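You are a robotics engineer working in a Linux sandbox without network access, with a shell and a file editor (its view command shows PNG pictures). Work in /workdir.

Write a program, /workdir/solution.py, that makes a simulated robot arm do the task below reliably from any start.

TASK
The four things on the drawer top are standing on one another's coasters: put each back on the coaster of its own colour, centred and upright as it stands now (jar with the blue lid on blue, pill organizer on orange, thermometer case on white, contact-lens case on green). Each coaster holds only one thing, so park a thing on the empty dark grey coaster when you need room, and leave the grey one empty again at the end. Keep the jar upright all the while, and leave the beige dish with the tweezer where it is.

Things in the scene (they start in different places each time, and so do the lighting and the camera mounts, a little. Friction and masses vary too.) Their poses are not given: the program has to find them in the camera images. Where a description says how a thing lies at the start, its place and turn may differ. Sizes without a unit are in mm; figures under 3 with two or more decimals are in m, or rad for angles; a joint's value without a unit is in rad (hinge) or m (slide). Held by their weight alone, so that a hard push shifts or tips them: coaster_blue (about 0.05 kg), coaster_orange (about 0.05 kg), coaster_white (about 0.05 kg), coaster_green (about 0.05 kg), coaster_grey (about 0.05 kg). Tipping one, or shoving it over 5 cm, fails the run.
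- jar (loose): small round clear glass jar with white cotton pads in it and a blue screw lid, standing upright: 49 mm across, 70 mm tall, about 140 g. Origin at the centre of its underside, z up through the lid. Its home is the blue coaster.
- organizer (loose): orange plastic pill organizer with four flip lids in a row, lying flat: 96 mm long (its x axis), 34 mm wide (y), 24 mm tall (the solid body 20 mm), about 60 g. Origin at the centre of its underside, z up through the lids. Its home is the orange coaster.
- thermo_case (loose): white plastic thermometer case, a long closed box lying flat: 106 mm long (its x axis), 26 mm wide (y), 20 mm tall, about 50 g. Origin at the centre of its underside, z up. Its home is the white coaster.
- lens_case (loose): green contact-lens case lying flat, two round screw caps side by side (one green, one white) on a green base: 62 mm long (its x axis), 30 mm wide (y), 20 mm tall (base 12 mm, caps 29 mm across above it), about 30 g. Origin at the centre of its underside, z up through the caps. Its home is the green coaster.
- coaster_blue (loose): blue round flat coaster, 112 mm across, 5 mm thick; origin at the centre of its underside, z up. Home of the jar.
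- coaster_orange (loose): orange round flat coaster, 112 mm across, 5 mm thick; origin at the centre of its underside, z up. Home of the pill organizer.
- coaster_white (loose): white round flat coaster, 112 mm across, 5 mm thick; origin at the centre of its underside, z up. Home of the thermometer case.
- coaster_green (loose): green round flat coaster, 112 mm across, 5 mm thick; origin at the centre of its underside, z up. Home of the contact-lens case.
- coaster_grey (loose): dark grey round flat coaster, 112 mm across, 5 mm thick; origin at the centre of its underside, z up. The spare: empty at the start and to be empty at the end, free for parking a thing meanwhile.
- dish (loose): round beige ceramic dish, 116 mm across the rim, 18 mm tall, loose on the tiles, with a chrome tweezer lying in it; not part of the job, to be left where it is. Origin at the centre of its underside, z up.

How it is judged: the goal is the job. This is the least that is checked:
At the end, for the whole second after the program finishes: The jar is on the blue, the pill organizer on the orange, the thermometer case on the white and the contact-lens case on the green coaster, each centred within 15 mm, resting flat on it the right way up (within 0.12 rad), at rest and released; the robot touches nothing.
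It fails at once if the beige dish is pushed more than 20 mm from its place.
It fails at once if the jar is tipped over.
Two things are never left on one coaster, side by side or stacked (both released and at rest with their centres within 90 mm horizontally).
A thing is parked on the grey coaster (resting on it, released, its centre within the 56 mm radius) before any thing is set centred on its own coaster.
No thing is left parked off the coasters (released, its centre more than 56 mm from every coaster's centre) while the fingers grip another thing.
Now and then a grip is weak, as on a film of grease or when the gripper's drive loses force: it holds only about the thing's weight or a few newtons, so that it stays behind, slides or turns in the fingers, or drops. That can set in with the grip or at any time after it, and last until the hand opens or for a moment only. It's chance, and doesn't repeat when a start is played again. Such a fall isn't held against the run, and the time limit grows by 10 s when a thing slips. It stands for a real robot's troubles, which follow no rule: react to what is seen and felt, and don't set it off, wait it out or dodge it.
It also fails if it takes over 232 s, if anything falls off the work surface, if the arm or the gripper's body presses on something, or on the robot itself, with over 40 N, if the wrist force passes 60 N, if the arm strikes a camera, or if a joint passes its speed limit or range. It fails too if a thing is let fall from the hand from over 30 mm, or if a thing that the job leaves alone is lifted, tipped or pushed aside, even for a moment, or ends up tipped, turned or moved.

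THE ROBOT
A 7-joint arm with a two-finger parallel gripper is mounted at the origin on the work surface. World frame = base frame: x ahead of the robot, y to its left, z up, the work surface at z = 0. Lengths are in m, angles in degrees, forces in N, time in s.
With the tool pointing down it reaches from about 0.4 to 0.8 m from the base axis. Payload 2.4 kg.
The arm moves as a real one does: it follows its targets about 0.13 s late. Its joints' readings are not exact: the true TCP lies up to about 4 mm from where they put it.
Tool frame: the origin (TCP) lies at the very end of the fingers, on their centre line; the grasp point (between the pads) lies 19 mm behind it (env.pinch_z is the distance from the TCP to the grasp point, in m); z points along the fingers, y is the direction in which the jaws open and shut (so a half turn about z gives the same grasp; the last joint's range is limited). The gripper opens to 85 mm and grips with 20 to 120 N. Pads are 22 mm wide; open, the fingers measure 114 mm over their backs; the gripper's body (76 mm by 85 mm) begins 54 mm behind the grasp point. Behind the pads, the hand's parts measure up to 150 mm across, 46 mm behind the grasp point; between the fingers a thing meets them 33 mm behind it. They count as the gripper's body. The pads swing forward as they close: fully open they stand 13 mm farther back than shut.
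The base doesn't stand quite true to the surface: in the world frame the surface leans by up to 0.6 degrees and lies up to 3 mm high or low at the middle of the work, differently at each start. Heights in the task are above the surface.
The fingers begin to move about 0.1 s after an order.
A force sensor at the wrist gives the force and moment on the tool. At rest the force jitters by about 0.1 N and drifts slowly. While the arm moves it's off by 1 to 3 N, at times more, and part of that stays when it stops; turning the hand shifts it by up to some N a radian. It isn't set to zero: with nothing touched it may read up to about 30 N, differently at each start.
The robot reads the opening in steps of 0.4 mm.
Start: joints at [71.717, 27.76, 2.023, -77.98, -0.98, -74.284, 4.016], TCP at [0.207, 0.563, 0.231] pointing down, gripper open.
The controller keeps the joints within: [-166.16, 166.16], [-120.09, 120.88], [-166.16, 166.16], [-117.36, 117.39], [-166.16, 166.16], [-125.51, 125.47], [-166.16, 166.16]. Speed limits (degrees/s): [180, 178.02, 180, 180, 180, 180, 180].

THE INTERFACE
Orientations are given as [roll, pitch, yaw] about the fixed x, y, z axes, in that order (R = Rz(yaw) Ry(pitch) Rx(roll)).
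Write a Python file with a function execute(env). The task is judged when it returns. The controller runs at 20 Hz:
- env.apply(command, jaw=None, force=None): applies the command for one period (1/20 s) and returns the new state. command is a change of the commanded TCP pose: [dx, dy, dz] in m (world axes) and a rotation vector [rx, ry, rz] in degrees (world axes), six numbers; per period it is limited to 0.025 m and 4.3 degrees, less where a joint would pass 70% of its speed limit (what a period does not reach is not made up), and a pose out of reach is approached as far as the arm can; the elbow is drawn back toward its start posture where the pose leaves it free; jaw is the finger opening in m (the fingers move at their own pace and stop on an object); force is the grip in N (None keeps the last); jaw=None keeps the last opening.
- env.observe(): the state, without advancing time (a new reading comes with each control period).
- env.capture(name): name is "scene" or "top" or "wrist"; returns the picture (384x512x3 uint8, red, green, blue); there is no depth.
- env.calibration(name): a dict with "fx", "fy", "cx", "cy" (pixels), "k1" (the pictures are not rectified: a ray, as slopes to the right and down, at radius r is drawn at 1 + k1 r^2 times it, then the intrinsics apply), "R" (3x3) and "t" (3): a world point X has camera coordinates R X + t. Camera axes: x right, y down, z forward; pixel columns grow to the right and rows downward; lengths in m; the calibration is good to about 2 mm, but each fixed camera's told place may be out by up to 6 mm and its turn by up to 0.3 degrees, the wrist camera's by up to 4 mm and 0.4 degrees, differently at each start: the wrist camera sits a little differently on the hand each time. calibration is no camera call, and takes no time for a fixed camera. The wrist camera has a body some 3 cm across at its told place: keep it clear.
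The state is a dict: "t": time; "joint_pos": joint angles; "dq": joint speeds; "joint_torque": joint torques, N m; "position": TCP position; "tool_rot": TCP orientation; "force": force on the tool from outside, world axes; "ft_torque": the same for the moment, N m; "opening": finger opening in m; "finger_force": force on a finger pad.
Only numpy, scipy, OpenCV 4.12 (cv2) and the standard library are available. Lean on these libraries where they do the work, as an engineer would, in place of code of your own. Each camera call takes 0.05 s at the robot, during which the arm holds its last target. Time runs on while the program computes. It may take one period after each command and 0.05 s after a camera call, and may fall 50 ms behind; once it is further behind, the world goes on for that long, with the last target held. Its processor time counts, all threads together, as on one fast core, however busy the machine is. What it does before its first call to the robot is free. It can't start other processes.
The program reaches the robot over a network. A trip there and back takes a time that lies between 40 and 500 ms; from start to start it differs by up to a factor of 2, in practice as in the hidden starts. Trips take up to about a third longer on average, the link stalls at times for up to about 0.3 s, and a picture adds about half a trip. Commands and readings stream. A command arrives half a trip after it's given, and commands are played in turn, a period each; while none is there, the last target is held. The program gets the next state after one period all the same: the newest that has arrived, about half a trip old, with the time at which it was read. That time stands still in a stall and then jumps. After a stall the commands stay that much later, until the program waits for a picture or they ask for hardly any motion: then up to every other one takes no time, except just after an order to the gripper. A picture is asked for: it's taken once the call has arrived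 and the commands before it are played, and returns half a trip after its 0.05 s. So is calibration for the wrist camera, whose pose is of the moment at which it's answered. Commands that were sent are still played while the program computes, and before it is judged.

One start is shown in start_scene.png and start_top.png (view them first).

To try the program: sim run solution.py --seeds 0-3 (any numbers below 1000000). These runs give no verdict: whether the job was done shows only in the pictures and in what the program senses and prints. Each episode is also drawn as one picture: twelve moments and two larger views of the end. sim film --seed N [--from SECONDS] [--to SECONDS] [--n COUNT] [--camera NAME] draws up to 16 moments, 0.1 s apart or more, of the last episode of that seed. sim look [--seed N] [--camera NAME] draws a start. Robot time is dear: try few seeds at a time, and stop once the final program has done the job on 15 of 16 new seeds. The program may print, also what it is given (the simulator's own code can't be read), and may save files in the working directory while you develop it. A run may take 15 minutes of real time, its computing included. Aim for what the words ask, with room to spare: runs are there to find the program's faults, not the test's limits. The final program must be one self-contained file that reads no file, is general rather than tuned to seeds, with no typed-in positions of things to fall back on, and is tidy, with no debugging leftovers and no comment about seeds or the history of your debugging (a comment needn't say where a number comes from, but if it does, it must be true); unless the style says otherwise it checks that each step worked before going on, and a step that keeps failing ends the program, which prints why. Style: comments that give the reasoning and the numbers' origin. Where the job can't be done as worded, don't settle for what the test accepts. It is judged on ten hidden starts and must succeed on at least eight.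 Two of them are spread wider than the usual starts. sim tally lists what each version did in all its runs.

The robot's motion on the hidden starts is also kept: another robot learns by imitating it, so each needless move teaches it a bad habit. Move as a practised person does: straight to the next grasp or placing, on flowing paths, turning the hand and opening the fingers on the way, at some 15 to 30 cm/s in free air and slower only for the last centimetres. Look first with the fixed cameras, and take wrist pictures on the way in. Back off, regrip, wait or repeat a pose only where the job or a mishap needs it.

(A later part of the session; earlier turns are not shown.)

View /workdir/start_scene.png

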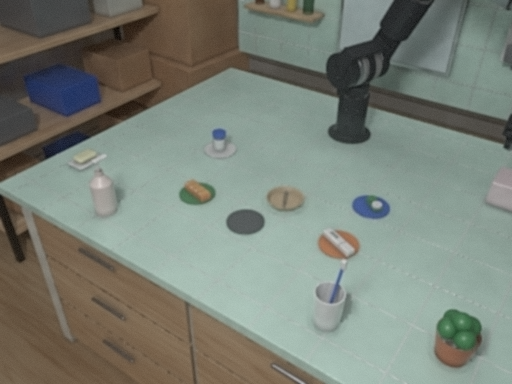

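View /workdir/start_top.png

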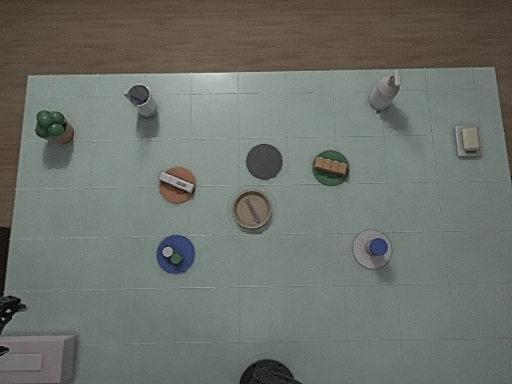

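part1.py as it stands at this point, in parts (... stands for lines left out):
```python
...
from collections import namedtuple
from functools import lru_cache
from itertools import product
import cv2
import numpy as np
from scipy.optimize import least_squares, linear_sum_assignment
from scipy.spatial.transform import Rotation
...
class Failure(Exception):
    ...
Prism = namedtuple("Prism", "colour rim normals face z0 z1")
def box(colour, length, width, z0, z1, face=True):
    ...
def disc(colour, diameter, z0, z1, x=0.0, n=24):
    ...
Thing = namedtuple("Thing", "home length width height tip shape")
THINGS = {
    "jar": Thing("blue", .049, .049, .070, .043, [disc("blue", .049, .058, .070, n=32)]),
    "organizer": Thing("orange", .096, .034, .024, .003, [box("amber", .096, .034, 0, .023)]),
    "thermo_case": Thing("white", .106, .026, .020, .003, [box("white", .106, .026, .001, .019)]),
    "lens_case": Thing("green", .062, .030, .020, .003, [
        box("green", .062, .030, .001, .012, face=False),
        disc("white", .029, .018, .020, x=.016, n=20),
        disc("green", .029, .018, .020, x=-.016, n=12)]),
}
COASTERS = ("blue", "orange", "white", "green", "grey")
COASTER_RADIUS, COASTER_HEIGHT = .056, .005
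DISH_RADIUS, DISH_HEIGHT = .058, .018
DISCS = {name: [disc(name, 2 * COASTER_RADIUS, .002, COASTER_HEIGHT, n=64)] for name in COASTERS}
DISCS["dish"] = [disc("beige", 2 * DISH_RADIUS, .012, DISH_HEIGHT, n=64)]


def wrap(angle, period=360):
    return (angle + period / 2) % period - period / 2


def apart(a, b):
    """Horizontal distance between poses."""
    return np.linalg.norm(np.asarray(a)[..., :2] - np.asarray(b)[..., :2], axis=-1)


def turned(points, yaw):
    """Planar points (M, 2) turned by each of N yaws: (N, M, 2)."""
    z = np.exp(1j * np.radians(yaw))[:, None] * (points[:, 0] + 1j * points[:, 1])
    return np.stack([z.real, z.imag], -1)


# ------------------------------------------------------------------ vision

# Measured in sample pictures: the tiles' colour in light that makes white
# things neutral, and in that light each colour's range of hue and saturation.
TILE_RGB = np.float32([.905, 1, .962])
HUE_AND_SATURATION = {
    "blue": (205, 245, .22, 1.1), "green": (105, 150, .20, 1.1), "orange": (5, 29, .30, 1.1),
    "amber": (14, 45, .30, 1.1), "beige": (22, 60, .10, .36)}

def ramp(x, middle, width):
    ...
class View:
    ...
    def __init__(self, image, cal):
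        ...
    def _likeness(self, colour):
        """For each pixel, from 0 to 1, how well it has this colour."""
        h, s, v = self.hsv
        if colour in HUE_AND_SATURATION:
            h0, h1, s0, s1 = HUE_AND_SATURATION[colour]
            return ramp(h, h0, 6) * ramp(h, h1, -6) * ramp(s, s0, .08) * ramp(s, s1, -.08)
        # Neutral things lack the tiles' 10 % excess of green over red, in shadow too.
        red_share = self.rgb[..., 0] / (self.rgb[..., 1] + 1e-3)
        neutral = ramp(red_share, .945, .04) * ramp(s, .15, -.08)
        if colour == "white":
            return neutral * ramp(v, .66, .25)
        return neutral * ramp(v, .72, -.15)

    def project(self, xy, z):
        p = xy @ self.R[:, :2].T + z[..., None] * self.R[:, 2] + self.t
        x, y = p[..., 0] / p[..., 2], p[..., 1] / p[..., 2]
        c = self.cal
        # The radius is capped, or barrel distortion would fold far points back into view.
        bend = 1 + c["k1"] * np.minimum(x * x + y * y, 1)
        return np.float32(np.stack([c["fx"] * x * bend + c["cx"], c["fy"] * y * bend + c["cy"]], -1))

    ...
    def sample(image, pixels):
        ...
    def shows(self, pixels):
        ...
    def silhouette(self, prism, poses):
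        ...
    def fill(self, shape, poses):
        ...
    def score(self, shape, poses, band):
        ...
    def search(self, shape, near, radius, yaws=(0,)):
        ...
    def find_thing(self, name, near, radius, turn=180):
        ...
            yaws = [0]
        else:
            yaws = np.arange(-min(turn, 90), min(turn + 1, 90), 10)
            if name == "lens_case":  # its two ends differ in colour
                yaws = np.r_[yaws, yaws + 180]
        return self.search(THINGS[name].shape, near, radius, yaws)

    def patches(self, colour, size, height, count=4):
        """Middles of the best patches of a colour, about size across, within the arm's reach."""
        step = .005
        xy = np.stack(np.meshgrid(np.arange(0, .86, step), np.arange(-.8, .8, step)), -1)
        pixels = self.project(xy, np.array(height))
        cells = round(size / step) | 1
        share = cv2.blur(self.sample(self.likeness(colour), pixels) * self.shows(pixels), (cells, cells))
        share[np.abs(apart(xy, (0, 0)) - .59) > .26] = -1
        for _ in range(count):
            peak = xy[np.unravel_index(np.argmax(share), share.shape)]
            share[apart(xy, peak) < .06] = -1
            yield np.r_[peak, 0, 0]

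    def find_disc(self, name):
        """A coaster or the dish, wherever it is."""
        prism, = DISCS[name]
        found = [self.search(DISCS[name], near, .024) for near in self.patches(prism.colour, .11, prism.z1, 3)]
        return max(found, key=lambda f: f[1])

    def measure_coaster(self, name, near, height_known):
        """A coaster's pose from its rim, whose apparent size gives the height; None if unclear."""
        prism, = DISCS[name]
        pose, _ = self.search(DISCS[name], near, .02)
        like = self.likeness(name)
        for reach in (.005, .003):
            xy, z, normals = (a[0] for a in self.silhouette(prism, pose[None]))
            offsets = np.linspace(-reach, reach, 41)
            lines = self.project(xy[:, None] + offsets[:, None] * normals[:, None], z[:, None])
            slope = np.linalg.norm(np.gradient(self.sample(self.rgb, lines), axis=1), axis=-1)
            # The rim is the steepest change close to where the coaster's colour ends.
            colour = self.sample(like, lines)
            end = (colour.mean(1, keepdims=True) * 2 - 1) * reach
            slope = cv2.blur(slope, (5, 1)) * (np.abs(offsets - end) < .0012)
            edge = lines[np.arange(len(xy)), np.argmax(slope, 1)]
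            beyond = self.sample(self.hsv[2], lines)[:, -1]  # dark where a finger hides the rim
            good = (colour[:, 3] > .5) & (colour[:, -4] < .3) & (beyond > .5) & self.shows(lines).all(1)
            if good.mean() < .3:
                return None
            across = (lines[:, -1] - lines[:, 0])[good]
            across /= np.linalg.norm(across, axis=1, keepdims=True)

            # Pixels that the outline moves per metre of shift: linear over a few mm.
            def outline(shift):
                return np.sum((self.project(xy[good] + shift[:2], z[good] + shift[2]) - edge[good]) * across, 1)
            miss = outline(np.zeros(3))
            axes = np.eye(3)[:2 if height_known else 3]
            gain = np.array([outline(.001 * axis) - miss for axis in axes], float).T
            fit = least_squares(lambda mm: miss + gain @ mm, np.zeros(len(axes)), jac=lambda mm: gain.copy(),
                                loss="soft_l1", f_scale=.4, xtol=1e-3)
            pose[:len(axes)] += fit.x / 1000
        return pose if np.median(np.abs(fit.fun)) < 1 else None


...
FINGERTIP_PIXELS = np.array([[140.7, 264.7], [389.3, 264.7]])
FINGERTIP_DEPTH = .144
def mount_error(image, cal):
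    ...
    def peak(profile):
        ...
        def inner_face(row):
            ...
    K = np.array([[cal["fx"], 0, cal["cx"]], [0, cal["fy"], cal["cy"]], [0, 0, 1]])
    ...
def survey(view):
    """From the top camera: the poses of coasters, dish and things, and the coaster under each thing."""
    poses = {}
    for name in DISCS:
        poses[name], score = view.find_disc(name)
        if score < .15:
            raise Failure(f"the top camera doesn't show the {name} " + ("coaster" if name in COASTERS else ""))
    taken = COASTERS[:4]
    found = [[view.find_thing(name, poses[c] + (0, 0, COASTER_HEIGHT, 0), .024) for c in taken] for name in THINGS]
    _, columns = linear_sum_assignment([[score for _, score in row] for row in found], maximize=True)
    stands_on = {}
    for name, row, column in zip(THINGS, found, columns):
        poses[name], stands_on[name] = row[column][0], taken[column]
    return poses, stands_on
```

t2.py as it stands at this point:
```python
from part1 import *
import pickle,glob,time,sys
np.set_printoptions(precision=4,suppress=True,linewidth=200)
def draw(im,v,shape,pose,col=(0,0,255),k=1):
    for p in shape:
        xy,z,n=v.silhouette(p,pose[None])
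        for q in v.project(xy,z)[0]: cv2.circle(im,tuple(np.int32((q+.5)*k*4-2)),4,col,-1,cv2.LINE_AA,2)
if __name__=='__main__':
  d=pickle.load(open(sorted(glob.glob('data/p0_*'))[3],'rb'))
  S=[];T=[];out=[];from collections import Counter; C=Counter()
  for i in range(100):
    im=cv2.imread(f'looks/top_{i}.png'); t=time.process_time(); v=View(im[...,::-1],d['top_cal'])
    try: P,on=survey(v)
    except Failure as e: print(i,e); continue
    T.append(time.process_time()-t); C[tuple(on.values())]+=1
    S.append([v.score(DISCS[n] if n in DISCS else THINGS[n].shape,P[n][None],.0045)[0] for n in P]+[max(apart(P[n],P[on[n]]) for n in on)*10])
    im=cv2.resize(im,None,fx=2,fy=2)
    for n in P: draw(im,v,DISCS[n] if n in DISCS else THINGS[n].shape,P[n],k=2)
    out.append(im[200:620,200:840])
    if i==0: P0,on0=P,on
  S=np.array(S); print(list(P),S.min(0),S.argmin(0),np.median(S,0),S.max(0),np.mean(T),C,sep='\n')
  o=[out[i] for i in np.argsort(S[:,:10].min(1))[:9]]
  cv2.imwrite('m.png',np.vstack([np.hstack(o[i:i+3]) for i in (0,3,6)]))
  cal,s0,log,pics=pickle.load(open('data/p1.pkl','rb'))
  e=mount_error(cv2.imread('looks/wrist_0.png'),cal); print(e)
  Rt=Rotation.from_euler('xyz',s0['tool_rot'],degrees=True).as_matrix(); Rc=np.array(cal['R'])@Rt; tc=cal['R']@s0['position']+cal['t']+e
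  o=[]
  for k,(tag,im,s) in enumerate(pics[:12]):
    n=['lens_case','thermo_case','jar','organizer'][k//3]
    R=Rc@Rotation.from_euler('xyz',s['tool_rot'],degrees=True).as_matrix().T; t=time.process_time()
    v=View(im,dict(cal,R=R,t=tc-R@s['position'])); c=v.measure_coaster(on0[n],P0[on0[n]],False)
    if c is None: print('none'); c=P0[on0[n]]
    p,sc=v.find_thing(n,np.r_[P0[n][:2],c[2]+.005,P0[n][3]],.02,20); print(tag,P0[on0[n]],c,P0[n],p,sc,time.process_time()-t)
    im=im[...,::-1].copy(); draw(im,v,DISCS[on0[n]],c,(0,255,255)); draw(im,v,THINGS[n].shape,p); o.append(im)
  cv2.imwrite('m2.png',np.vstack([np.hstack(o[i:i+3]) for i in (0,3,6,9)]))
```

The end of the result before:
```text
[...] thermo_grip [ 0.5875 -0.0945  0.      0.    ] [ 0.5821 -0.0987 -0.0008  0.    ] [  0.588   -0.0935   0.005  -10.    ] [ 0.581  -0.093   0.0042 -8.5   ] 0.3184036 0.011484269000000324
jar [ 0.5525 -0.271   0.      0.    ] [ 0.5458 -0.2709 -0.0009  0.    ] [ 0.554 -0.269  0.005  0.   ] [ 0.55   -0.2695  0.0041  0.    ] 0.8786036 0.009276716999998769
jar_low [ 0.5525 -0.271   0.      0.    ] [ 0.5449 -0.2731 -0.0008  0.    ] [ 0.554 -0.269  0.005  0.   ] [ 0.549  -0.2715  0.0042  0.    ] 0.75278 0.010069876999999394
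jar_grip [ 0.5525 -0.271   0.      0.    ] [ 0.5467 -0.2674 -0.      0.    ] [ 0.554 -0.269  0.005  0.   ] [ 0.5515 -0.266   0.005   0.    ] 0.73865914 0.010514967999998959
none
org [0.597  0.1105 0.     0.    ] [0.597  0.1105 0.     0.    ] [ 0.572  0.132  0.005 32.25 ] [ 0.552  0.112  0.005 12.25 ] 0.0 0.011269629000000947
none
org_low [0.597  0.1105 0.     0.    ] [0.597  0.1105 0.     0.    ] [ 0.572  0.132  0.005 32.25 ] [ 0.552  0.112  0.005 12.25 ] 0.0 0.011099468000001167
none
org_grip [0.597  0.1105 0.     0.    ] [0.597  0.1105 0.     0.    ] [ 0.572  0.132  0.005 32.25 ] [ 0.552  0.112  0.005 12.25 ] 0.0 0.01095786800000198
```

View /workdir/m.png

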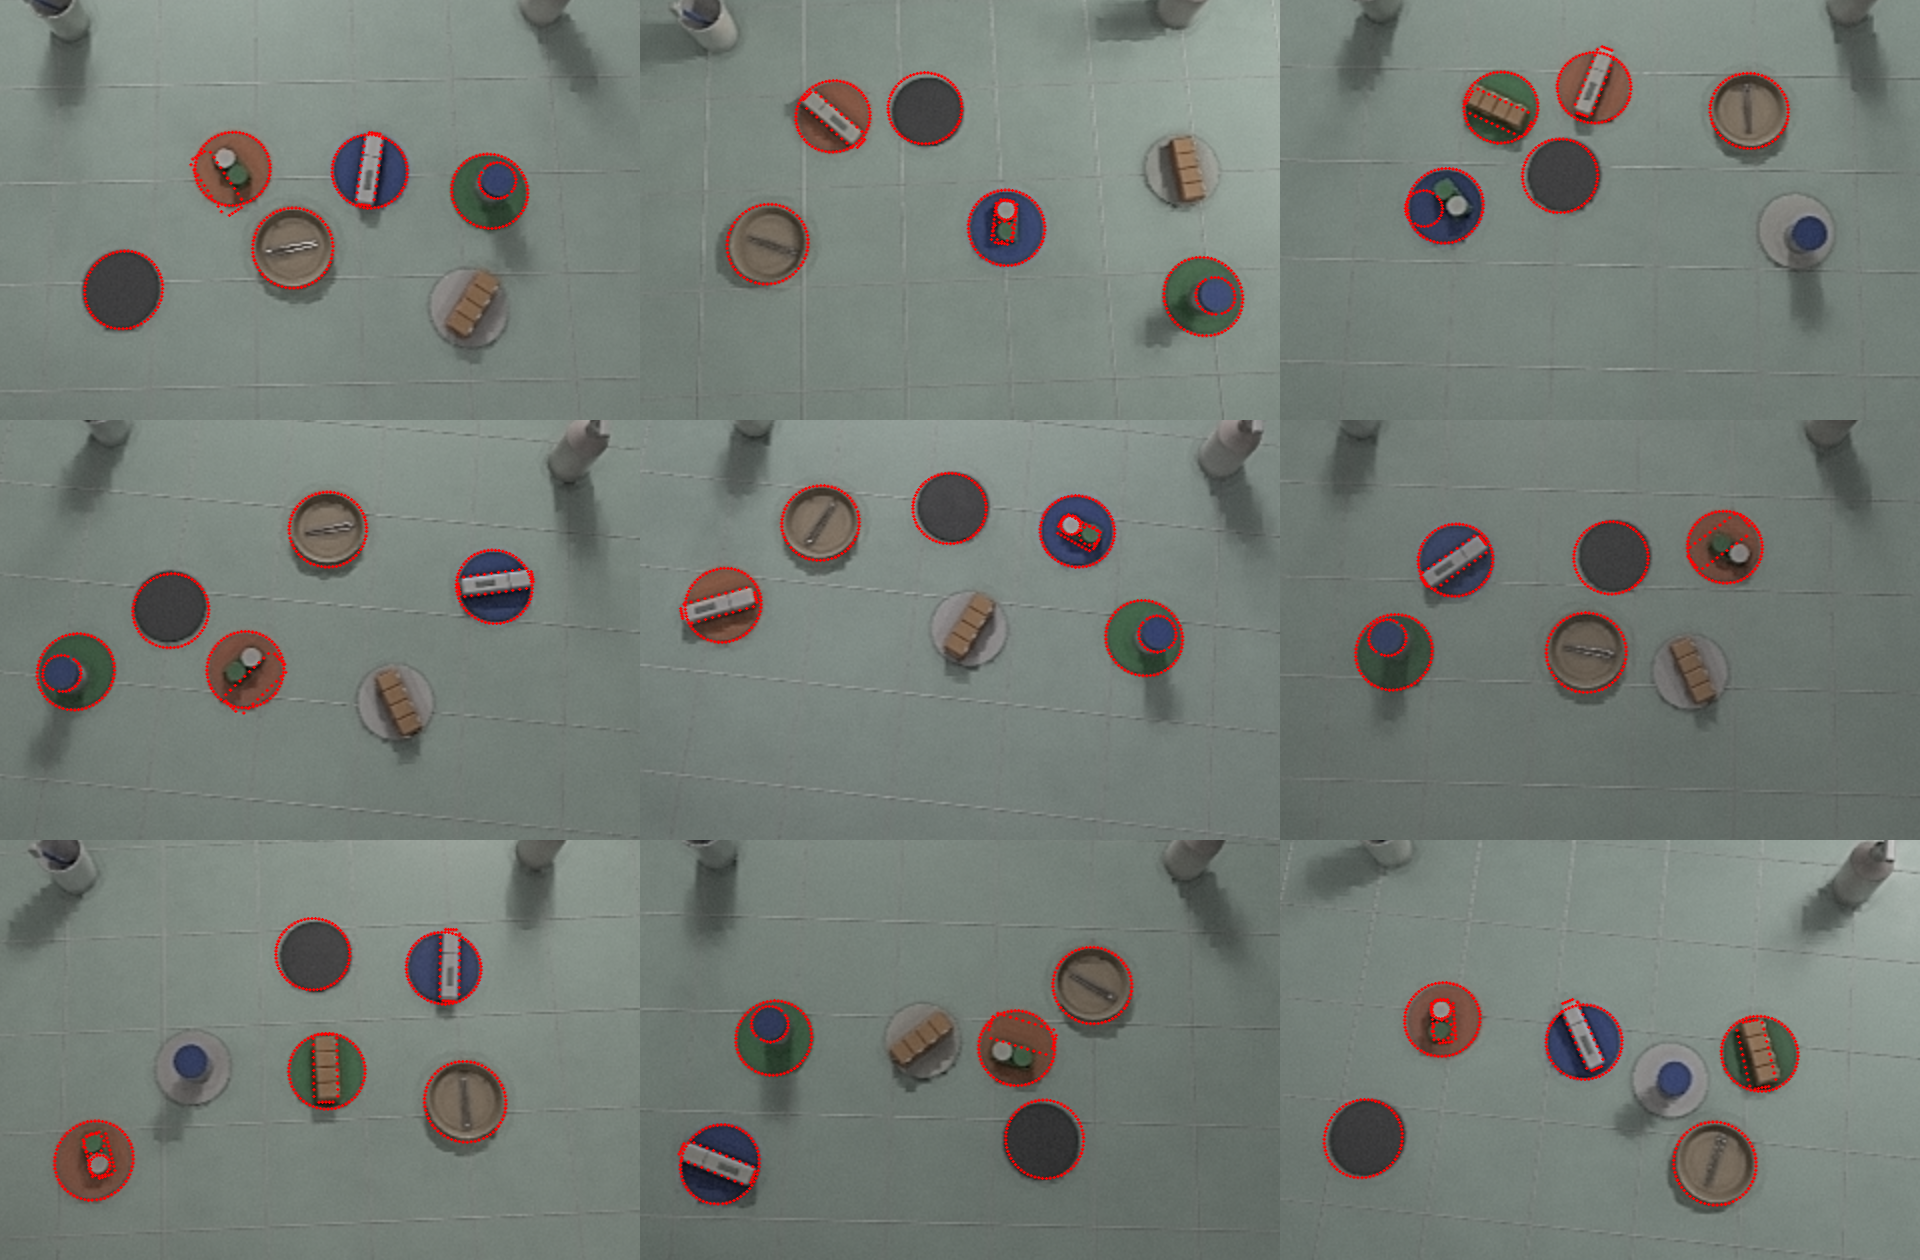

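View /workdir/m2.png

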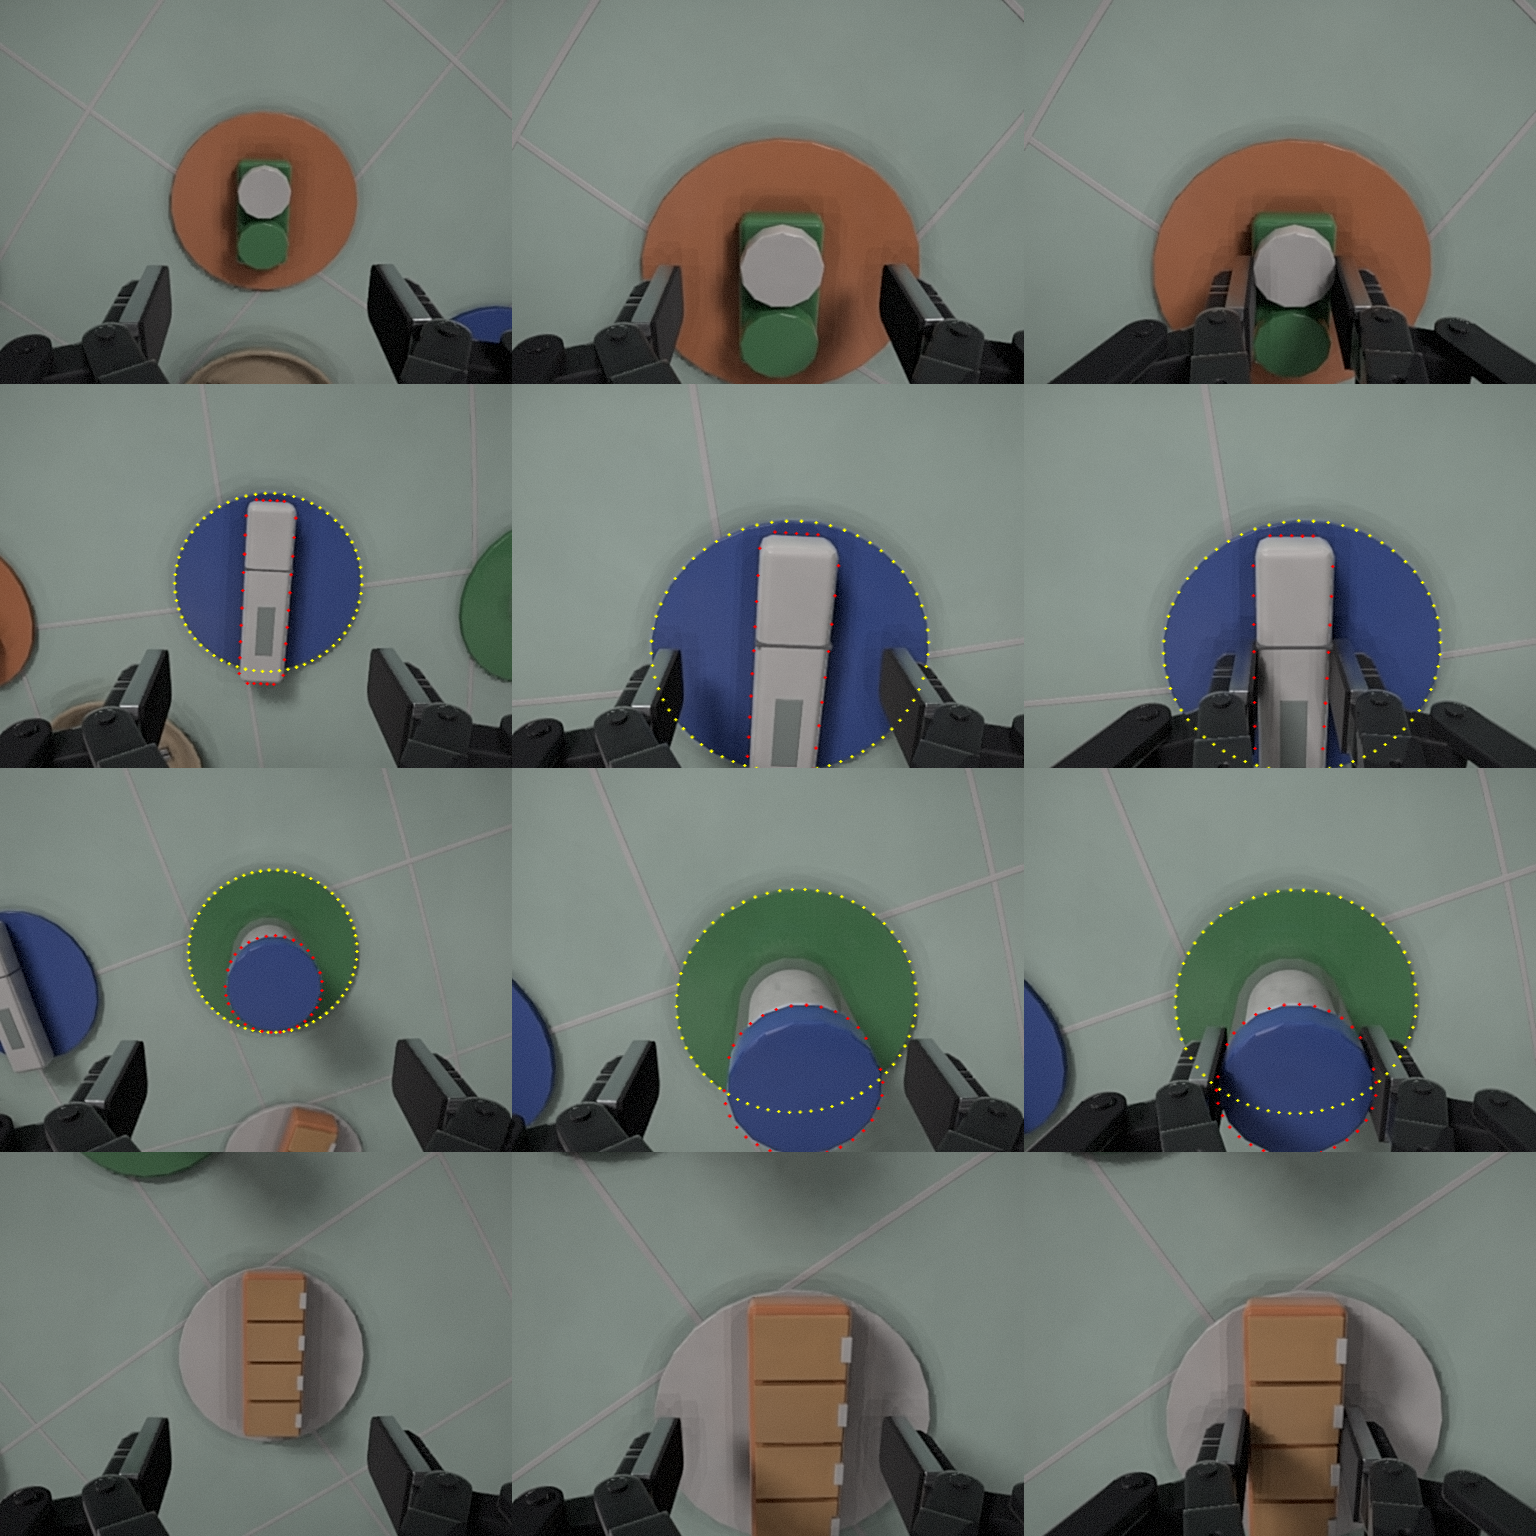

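```bash
cd /workdir; cat > t3.py <<'E'
from t2 import *
d=pickle.load(open(sorted(glob.glob('data/p0_*'))[3],'rb'))
rows=[]
for i in (0,13,25,41,79,90):
    im=cv2.imread(f'looks/top_{i}.png'); v=View(im[...,::-1],d['top_cal']); L=v.likeness
    rows.append(np.hstack([x[110:,:430] for x in (im,np.uint8(255*np.dstack([L('blue'),L('green'),L('orange')])),np.uint8(255*np.dstack([L('grey'),L('white'),L('amber')])),np.uint8(np.dstack([np.clip(v.hsv[1]*500,0,255)]*3)))]))
cv2.imwrite('m.png',np.vstack(rows))
# colour statistics on rims of circles found without colour
A=[]
for i in range(100):
    im=cv2.imread(f'looks/top_{i}.png'); v=View(im[...,::-1],d['top_cal'])
    ch=np.log(v.rgb[...,[0,2]]/(v.rgb[...,1:2]+1e-3)+1e-3)-np.log(TILE_RGB[[0,2]]); m=cv2.morphologyEx(np.uint8((np.linalg.norm(ch,axis=2)>.05)|(v.hsv[2]<.6)),cv2.MORPH_OPEN,np.ones((3,3)))
    n,lab,st,ce=cv2.connectedComponentsWithStats(m)
    for s,c in zip(st,ce):
        if 850<s[4]<1500 and 100<c[0]<430 and 130<c[1]<320:
            a=np.arange(40)/40*6.283; p=v.rgb[np.int32(c[1]+14*np.sin(a)+.5),np.int32(c[0]+14*np.cos(a)+.5)]
            p=np.median(p,0); A.append([*cv2.cvtColor(np.float32([[p]]),cv2.COLOR_RGB2HSV)[0,0],p[0]/p[1],p[2]/p[1]])
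A=np.array(A);h,s,v=A.T[:3]
for n,m in dict(blue=(s>.2)&(h>200),green=(s>.13)&(h>100)&(h<160),orange=(s>.15)&(h<28),dish=(s>.1)&(h>28)&(h<70),white=(s<.11)&(v>.75),grey=(s<.13)&(v<.75)).items(): print(n,m.sum(),np.percentile(A[m],[0,5,50,95,100],axis=0).T.round(2).tolist())
E
python3 t3.py
```

View /workdir/m.png

```text
blue 100 [[217.42, 222.28, 224.79, 226.47, 227.7], [0.31, 0.35, 0.44, 0.49, 0.5], [0.65, 0.72, 0.79, 0.89, 0.96], [0.78, 0.8, 0.84, 0.87, 0.9], [1.3, 1.35, 1.49, 1.58, 1.6]]
green 99 [[104.22, 114.97, 133.55, 142.43, 151.4], [0.17, 0.2, 0.27, 0.32, 0.33], [0.57, 0.63, 0.7, 0.77, 0.84], [0.67, 0.68, 0.73, 0.81, 0.85], [0.74, 0.75, 0.79, 0.84, 0.91]]
orange 109 [[4.12, 15.23, 17.54, 20.78, 27.74], [0.15, 0.18, 0.42, 0.45, 0.46], [0.85, 0.86, 0.94, 1.01, 1.05], [1.12, 1.15, 1.41, 1.49, 1.51], [0.79, 0.79, 0.83, 0.93, 0.99]]
dish 104 [[28.95, 33.03, 35.43, 38.48, 42.74], [0.11, 0.16, 0.19, 0.21, 0.22], [0.77, 0.81, 0.87, 0.93, 1.05], [1.04, 1.06, 1.09, 1.1, 1.13], [0.85, 0.87, 0.88, 0.89, 0.94]]
white 85 [[0.8, 5.08, 134.95, 235.15, 359.72], [0.0, 0.01, 0.02, 0.07, 0.1], [0.93, 0.96, 1.02, 1.1, 1.12], [0.97, 0.98, 1.0, 1.07, 1.1], [0.96, 0.97, 1.0, 1.02, 1.03]]
grey 96 [[177.98, 184.73, 212.42, 219.58, 222.23], [0.03, 0.04, 0.04, 0.05, 0.05], [0.45, 0.46, 0.53, 0.6, 0.66], [0.95, 0.96, 0.98, 0.99, 0.99], [1.0, 1.0, 1.02, 1.03, 1.03]]
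```

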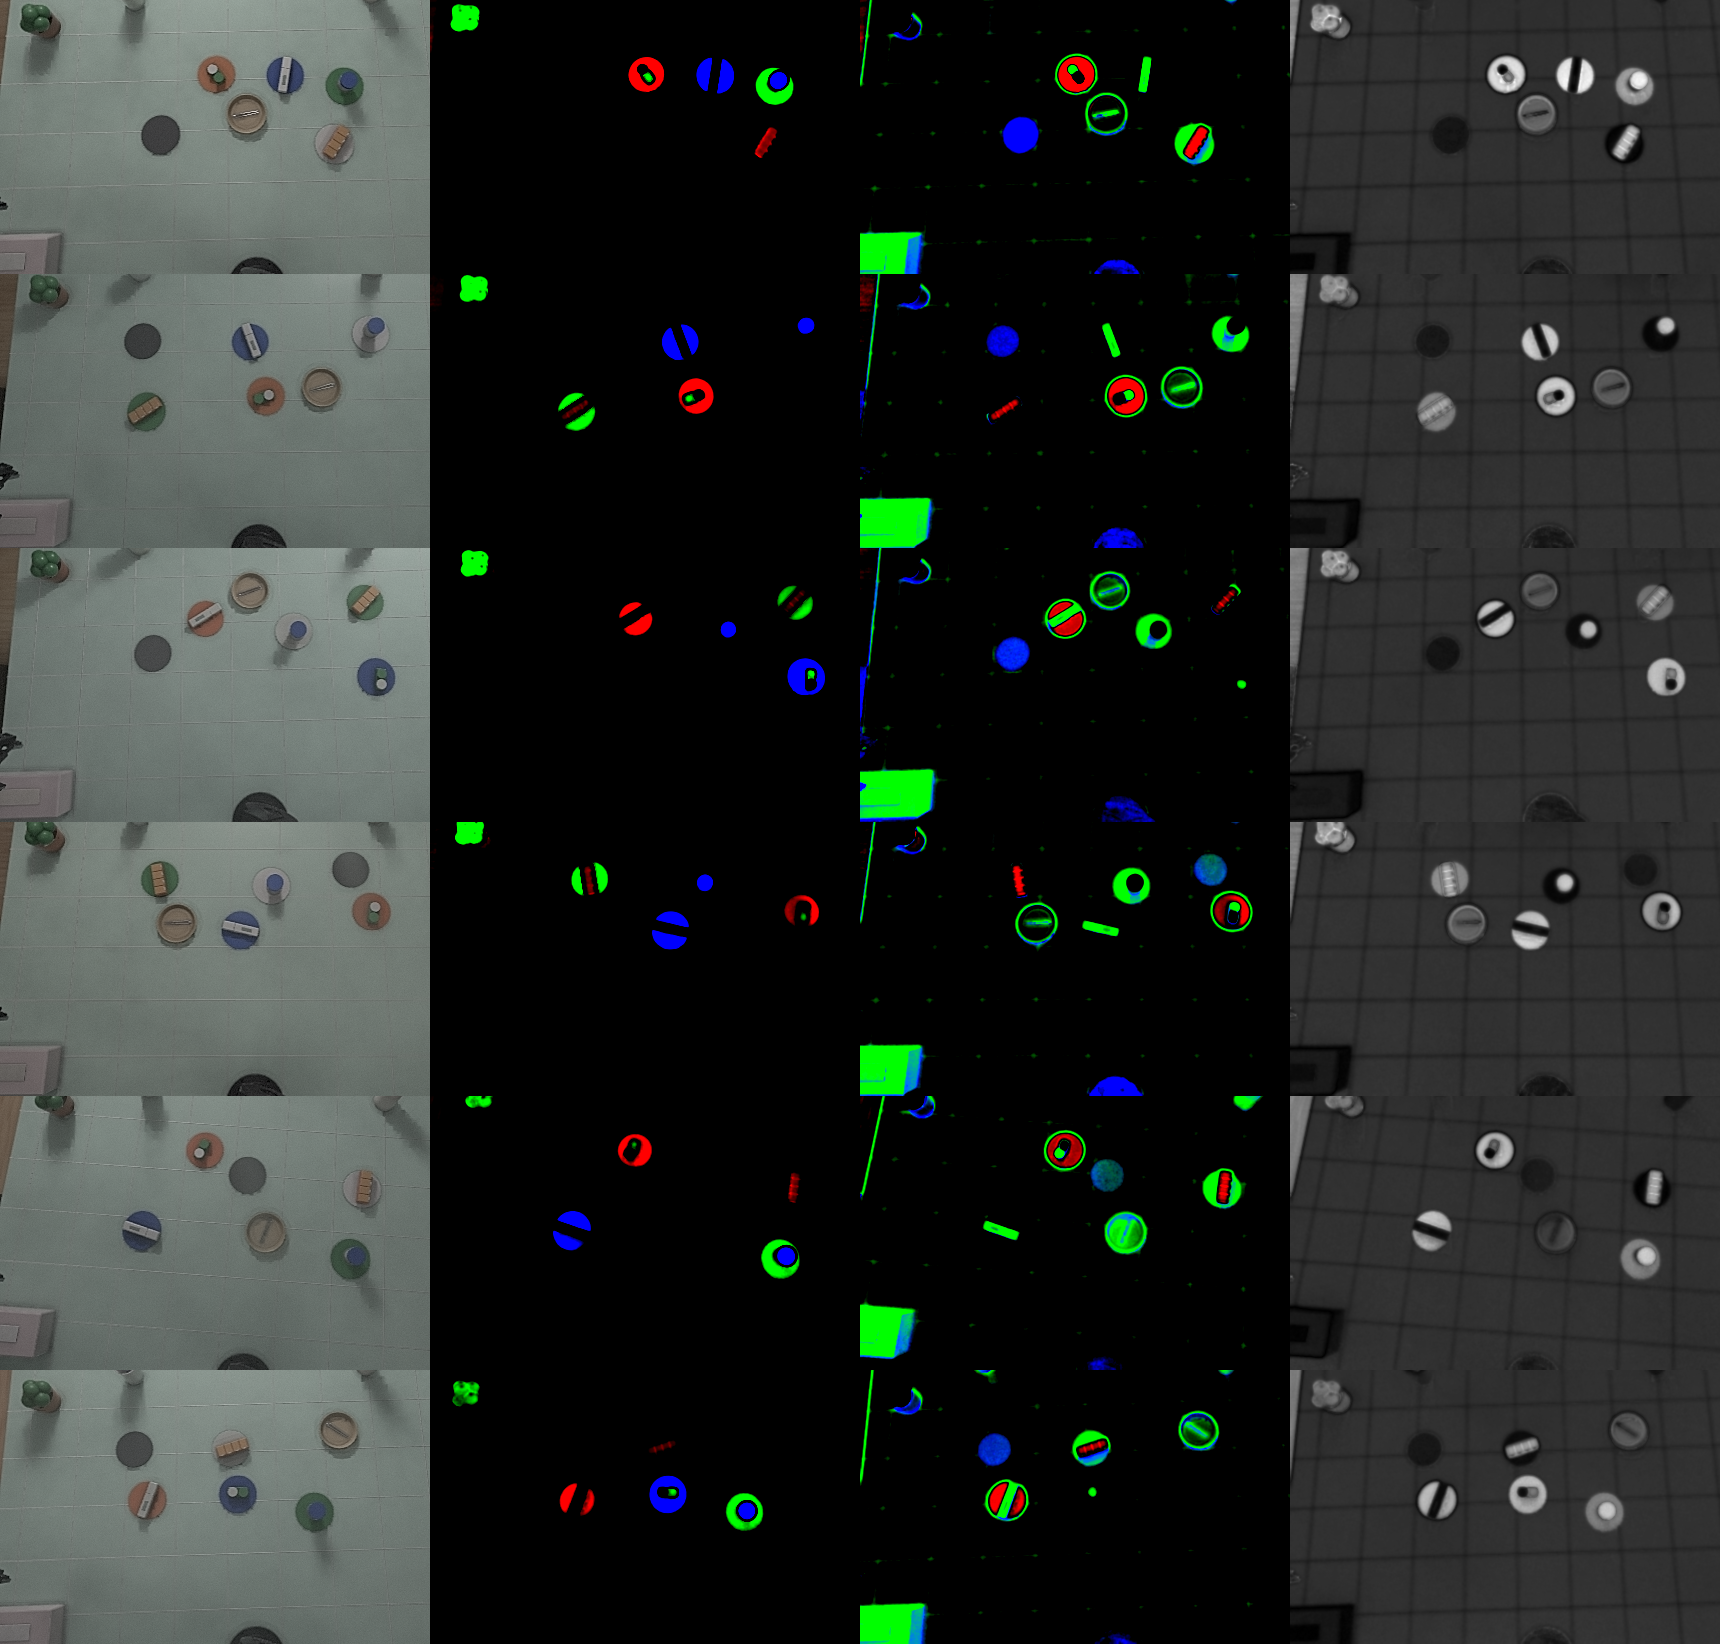

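```bash
cd /workdir; python3 - <<'E'
s=open('part1.py').read()
a=s.index('# Measured in sample pictures'); b=s.index('def ramp')
s=s[:a]+'''# Measured in sample pictures: the tiles' colour in light that makes white things
# neutral and, in that light, each colour's range of hue and least saturation
# (sheen washes colours out), and the discs' usual look from the top camera
# (red / green, blue / green, brightness).
TILE_RGB = np.float32([.905, 1, .962])
HUE_AND_SATURATION = {
    "blue": (205, 245, .20), "green": (90, 165, .16), "orange": (5, 28, .25), "amber": (14, 52, .23)}
DISC_LOOKS = {
    "blue": (.84, 1.49, .79), "orange": (1.41, .83, .94), "white": (1.0, 1.0, 1.02),
    "green": (.73, .79, .70), "grey": (.98, 1.02, .53), "dish": (1.09, .88, .87)}


'''+s[b:]
a=s.index('            h0, h1, s0, s1 ='); b=s.index('    def project')
s=s[:a]+'''            h0, h1, s0 = HUE_AND_SATURATION[colour]
            return ramp(h, h0, 6) * ramp(h, h1, -6) * ramp(s, s0, .08)
        # Shadows leave the ratios between the channels alone.
        red, blue = (self.rgb[..., i] / (self.rgb[..., 1] + 1e-3) for i in (0, 2))
        if colour == "not tile":
            return ramp(np.hypot(red - TILE_RGB[0], blue - TILE_RGB[2]), .05, .04)
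        neutral = ramp((red + blue) / 2, .962, .03) * ramp(s, .16, -.08)
        if colour == "white":
            return neutral * ramp(v, .58, .3)
        return neutral * ramp(v, .8, -.15)

'''+s[b:]
a=s.index('    def patches'); b=s.index('    def measure_coaster')
s=s[:a]+'''    def patches(self, colour, diameter, height, count):
        """The best round patches of a colour, with none of it around them, within the arm's reach."""
        step = .004
        xy = np.stack(np.meshgrid(np.arange(0, .92, step), np.arange(-.8, .8, step)), -1)
        pixels = self.project(xy, np.array(height))
        span = np.arange(-20, 21) * step
        outside = np.hypot(*np.meshgrid(span, span)) - diameter / 2
        patch, ring = outside < 0, (outside > 0) & (outside < .016)
        match = cv2.filter2D(self.sample(self.likeness(colour), pixels), -1, patch / patch.sum() - ring / ring.sum())
        match[(np.abs(apart(xy, (0, 0)) - .6) > .25) | ~self.shows(pixels)] = -1
        for _ in range(count):
            peak = np.unravel_index(np.argmax(match), match.shape)
            yield np.r_[xy[peak], 0, 0], match[peak]
            match[apart(xy, xy[peak]) < .9 * diameter] = -1

'''+s[b:]
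a=s.index('    poses = {}\n    for name in DISCS')
s=s[:a]+'''    discs = [view.search(ANY_DISC, near, .008)[0]
             for near, match in view.patches("not tile", 2 * COASTER_RADIUS, COASTER_HEIGHT, 6) if match > .45]
    if len(discs) < 6:
        raise Failure("the top camera doesn't show five coasters and the dish")
    # Naming all six at once needs no thresholds.  Brightness varies most, so it counts half.
    rims = np.array(discs)[:, None, :2] + .78 * ANY_DISC[0].rim
    rgb = np.median(view.sample(view.rgb, view.project(rims, np.array(COASTER_HEIGHT))), axis=1)
    looks = np.c_[rgb[:, [0, 2]] / rgb[:, 1:2], rgb.max(1)]
    misfit = np.log(np.array(list(DISC_LOOKS.values()))[:, None] / looks) * (1, 1, .5)
    _, columns = linear_sum_assignment(np.sum(misfit ** 2, -1))
    poses = {name: discs[column] for name, column in zip(DISC_LOOKS, columns)}

    # Likewise the things: one to each coloured coaster, and none on its own.
    homes = [thing.home for thing in THINGS.values()]
    found = [[(None, -10) if coaster == thing.home else view.find_thing(name, on_top(poses[coaster]), .028)
              for coaster in homes] for name, thing in THINGS.items()]
    _, columns = linear_sum_assignment([[score for _, score in row] for row in found], maximize=True)
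    stands_on = {}
    for name, row, column in zip(THINGS, found, columns):
        poses[name], stands_on[name] = row[column][0], homes[column]
    return poses, stands_on
'''
s=s.replace('DISCS["dish"] = [disc("beige", 2 * DISH_RADIUS, .012, DISH_HEIGHT, n=64)]','ANY_DISC = [disc("not tile", 2 * COASTER_RADIUS, .002, COASTER_HEIGHT, n=64)]')
s=s.replace('''def turned(''','''def raised(pose, height):
    return pose + np.array([0, 0, height, 0])


def on_top(coaster):
    return raised(coaster, COASTER_HEIGHT)


def turned(''')
open('part1.py','w').write(s)
t=open('t2.py').read()
t=t.replace('DISCS[n] if n in DISCS','ANY_DISC if n in DISC_LOOKS').replace("for n in on)*10]","for n in on)*10]+[m for _,m in v.patches('not tile',.112,.005,7)][5:]")
open('t2.py','w').write(t)
E
OMP_NUM_THREADS=1 python3 t2.py
```

View /workdir/m.png

```text
79 the top camera doesn't show five coasters and the dish
['blue', 'orange', 'white', 'green', 'grey', 'dish', 'jar', 'organizer', 'thermo_case', 'lens_case']
[0.6988 0.6376 0.3154 0.7685 0.1049 0.6297 0.5773 0.1315 0.6833 0.2036 0.055  0.4719 0.2267]
[78 36 25 88 41 33 97 66 25 71 77 41 21]
[0.7615 0.7073 0.7015 0.8764 0.3941 0.6868 0.8472 0.656  0.8624 0.5214 0.1101 0.6325 0.4105]
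[0.8813 0.7543 0.8203 0.9325 0.6065 0.7353 0.9305 0.8675 0.9383 0.6345 0.1817 0.7139 0.4305]
0.17096101494949476
Counter({('white', 'green', 'orange', 'blue'): 28, ('green', 'white', 'orange', 'blue'): 27, ('green', 'white', 'blue', 'orange'): 23, ('white', 'green', 'blue', 'orange'): 21})
[ 0.0016  0.0023 -0.0005]
lens [0.593 0.107 0.    0.   ] [0.5902 0.1065 0.0002 0.    ] [ 0.5955  0.1115  0.005  37.75  ] [ 0.5885  0.106   0.0052 36.25  ] 0.7194474 0.015462681000002476
lens_low [0.593 0.107 0.    0.   ] [0.5904 0.1063 0.0005 0.    ] [ 0.5955  0.1115  0.005  37.75  ] [ 0.5885  0.106   0.0055 35.5   ] 0.6992733 0.013778559999998663
lens_grip [0.593 0.107 0.    0.   ] [0.5902 0.1063 0.001  0.    ] [ 0.5955  0.1115  0.005  37.75  ] [ 0.59    0.1065  0.006  36.25  ] 0.59317183 0.014693530999998927
thermo [ 0.5885 -0.1     0.      0.    ] [ 0.5828 -0.0972 -0.0001  0.    ] [  0.588   -0.0935   0.005  -10.    ] [  0.5825  -0.0955   0.0049 -10.75  ] 0.92308444 0.012975199999999631
thermo_low [ 0.5885 -0.1     0.      0.    ] [ 0.582  -0.0987 -0.001   0.    ] [  0.588   -0.0935   0.005  -10.    ] [  0.5815  -0.0965   0.004  -11.5   ] 0.613731 0.012134660000000963
thermo_grip [ 0.5885 -0.1     0.      0.    ] [ 0.5821 -0.0987 -0.0008  0.    ] [  0.588   -0.0935   0.005  -10.    ] [ 0.581  -0.0935  0.0042 -8.5   ] 0.3849028 0.011029998999998014
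jar [ 0.5505 -0.27    0.      0.    ] [ 0.5458 -0.2709 -0.001   0.    ] [ 0.554 -0.269  0.005  0.   ] [ 0.55   -0.2695  0.004   0.    ] 0.8786819 0.00972676700000008
jar_low [ 0.5505 -0.27    0.      0.    ] [ 0.5449 -0.2732 -0.0006  0.    ] [ 0.554 -0.269  0.005  0.   ] [ 0.549  -0.2715  0.0044  0.    ] 0.7521572 0.010047947000000335
jar_grip [ 0.5505 -0.27    0.      0.    ] [ 0.5468 -0.2675  0.0006  0.    ] [ 0.554 -0.269  0.005  0.   ] [ 0.552  -0.266   0.0056  0.    ] 0.7267907 0.010291637999998215
org [ 0.382 -0.229  0.     0.   ] [ 0.3752 -0.2308 -0.0025  0.    ] [  0.386   -0.2305   0.005  -34.5   ] [  0.381   -0.2345   0.0025 -35.25  ] 0.68752086 0.012131699000001106
org_low [ 0.382 -0.229  0.     0.   ] [ 0.3757 -0.2316 -0.0015  0.    ] [  0.386   -0.2305   0.005  -34.5   ] [  0.38    -0.2345   0.0035 -34.5   ] 0.49452722 0.011289638000000934
none
org_grip [ 0.382 -0.229  0.     0.   ] [ 0.382 -0.229  0.     0.   ] [  0.386   -0.2305   0.005  -34.5   ] [  0.383  -0.23    0.005 -34.5  ] 0.49158087 0.008818676000000636
```

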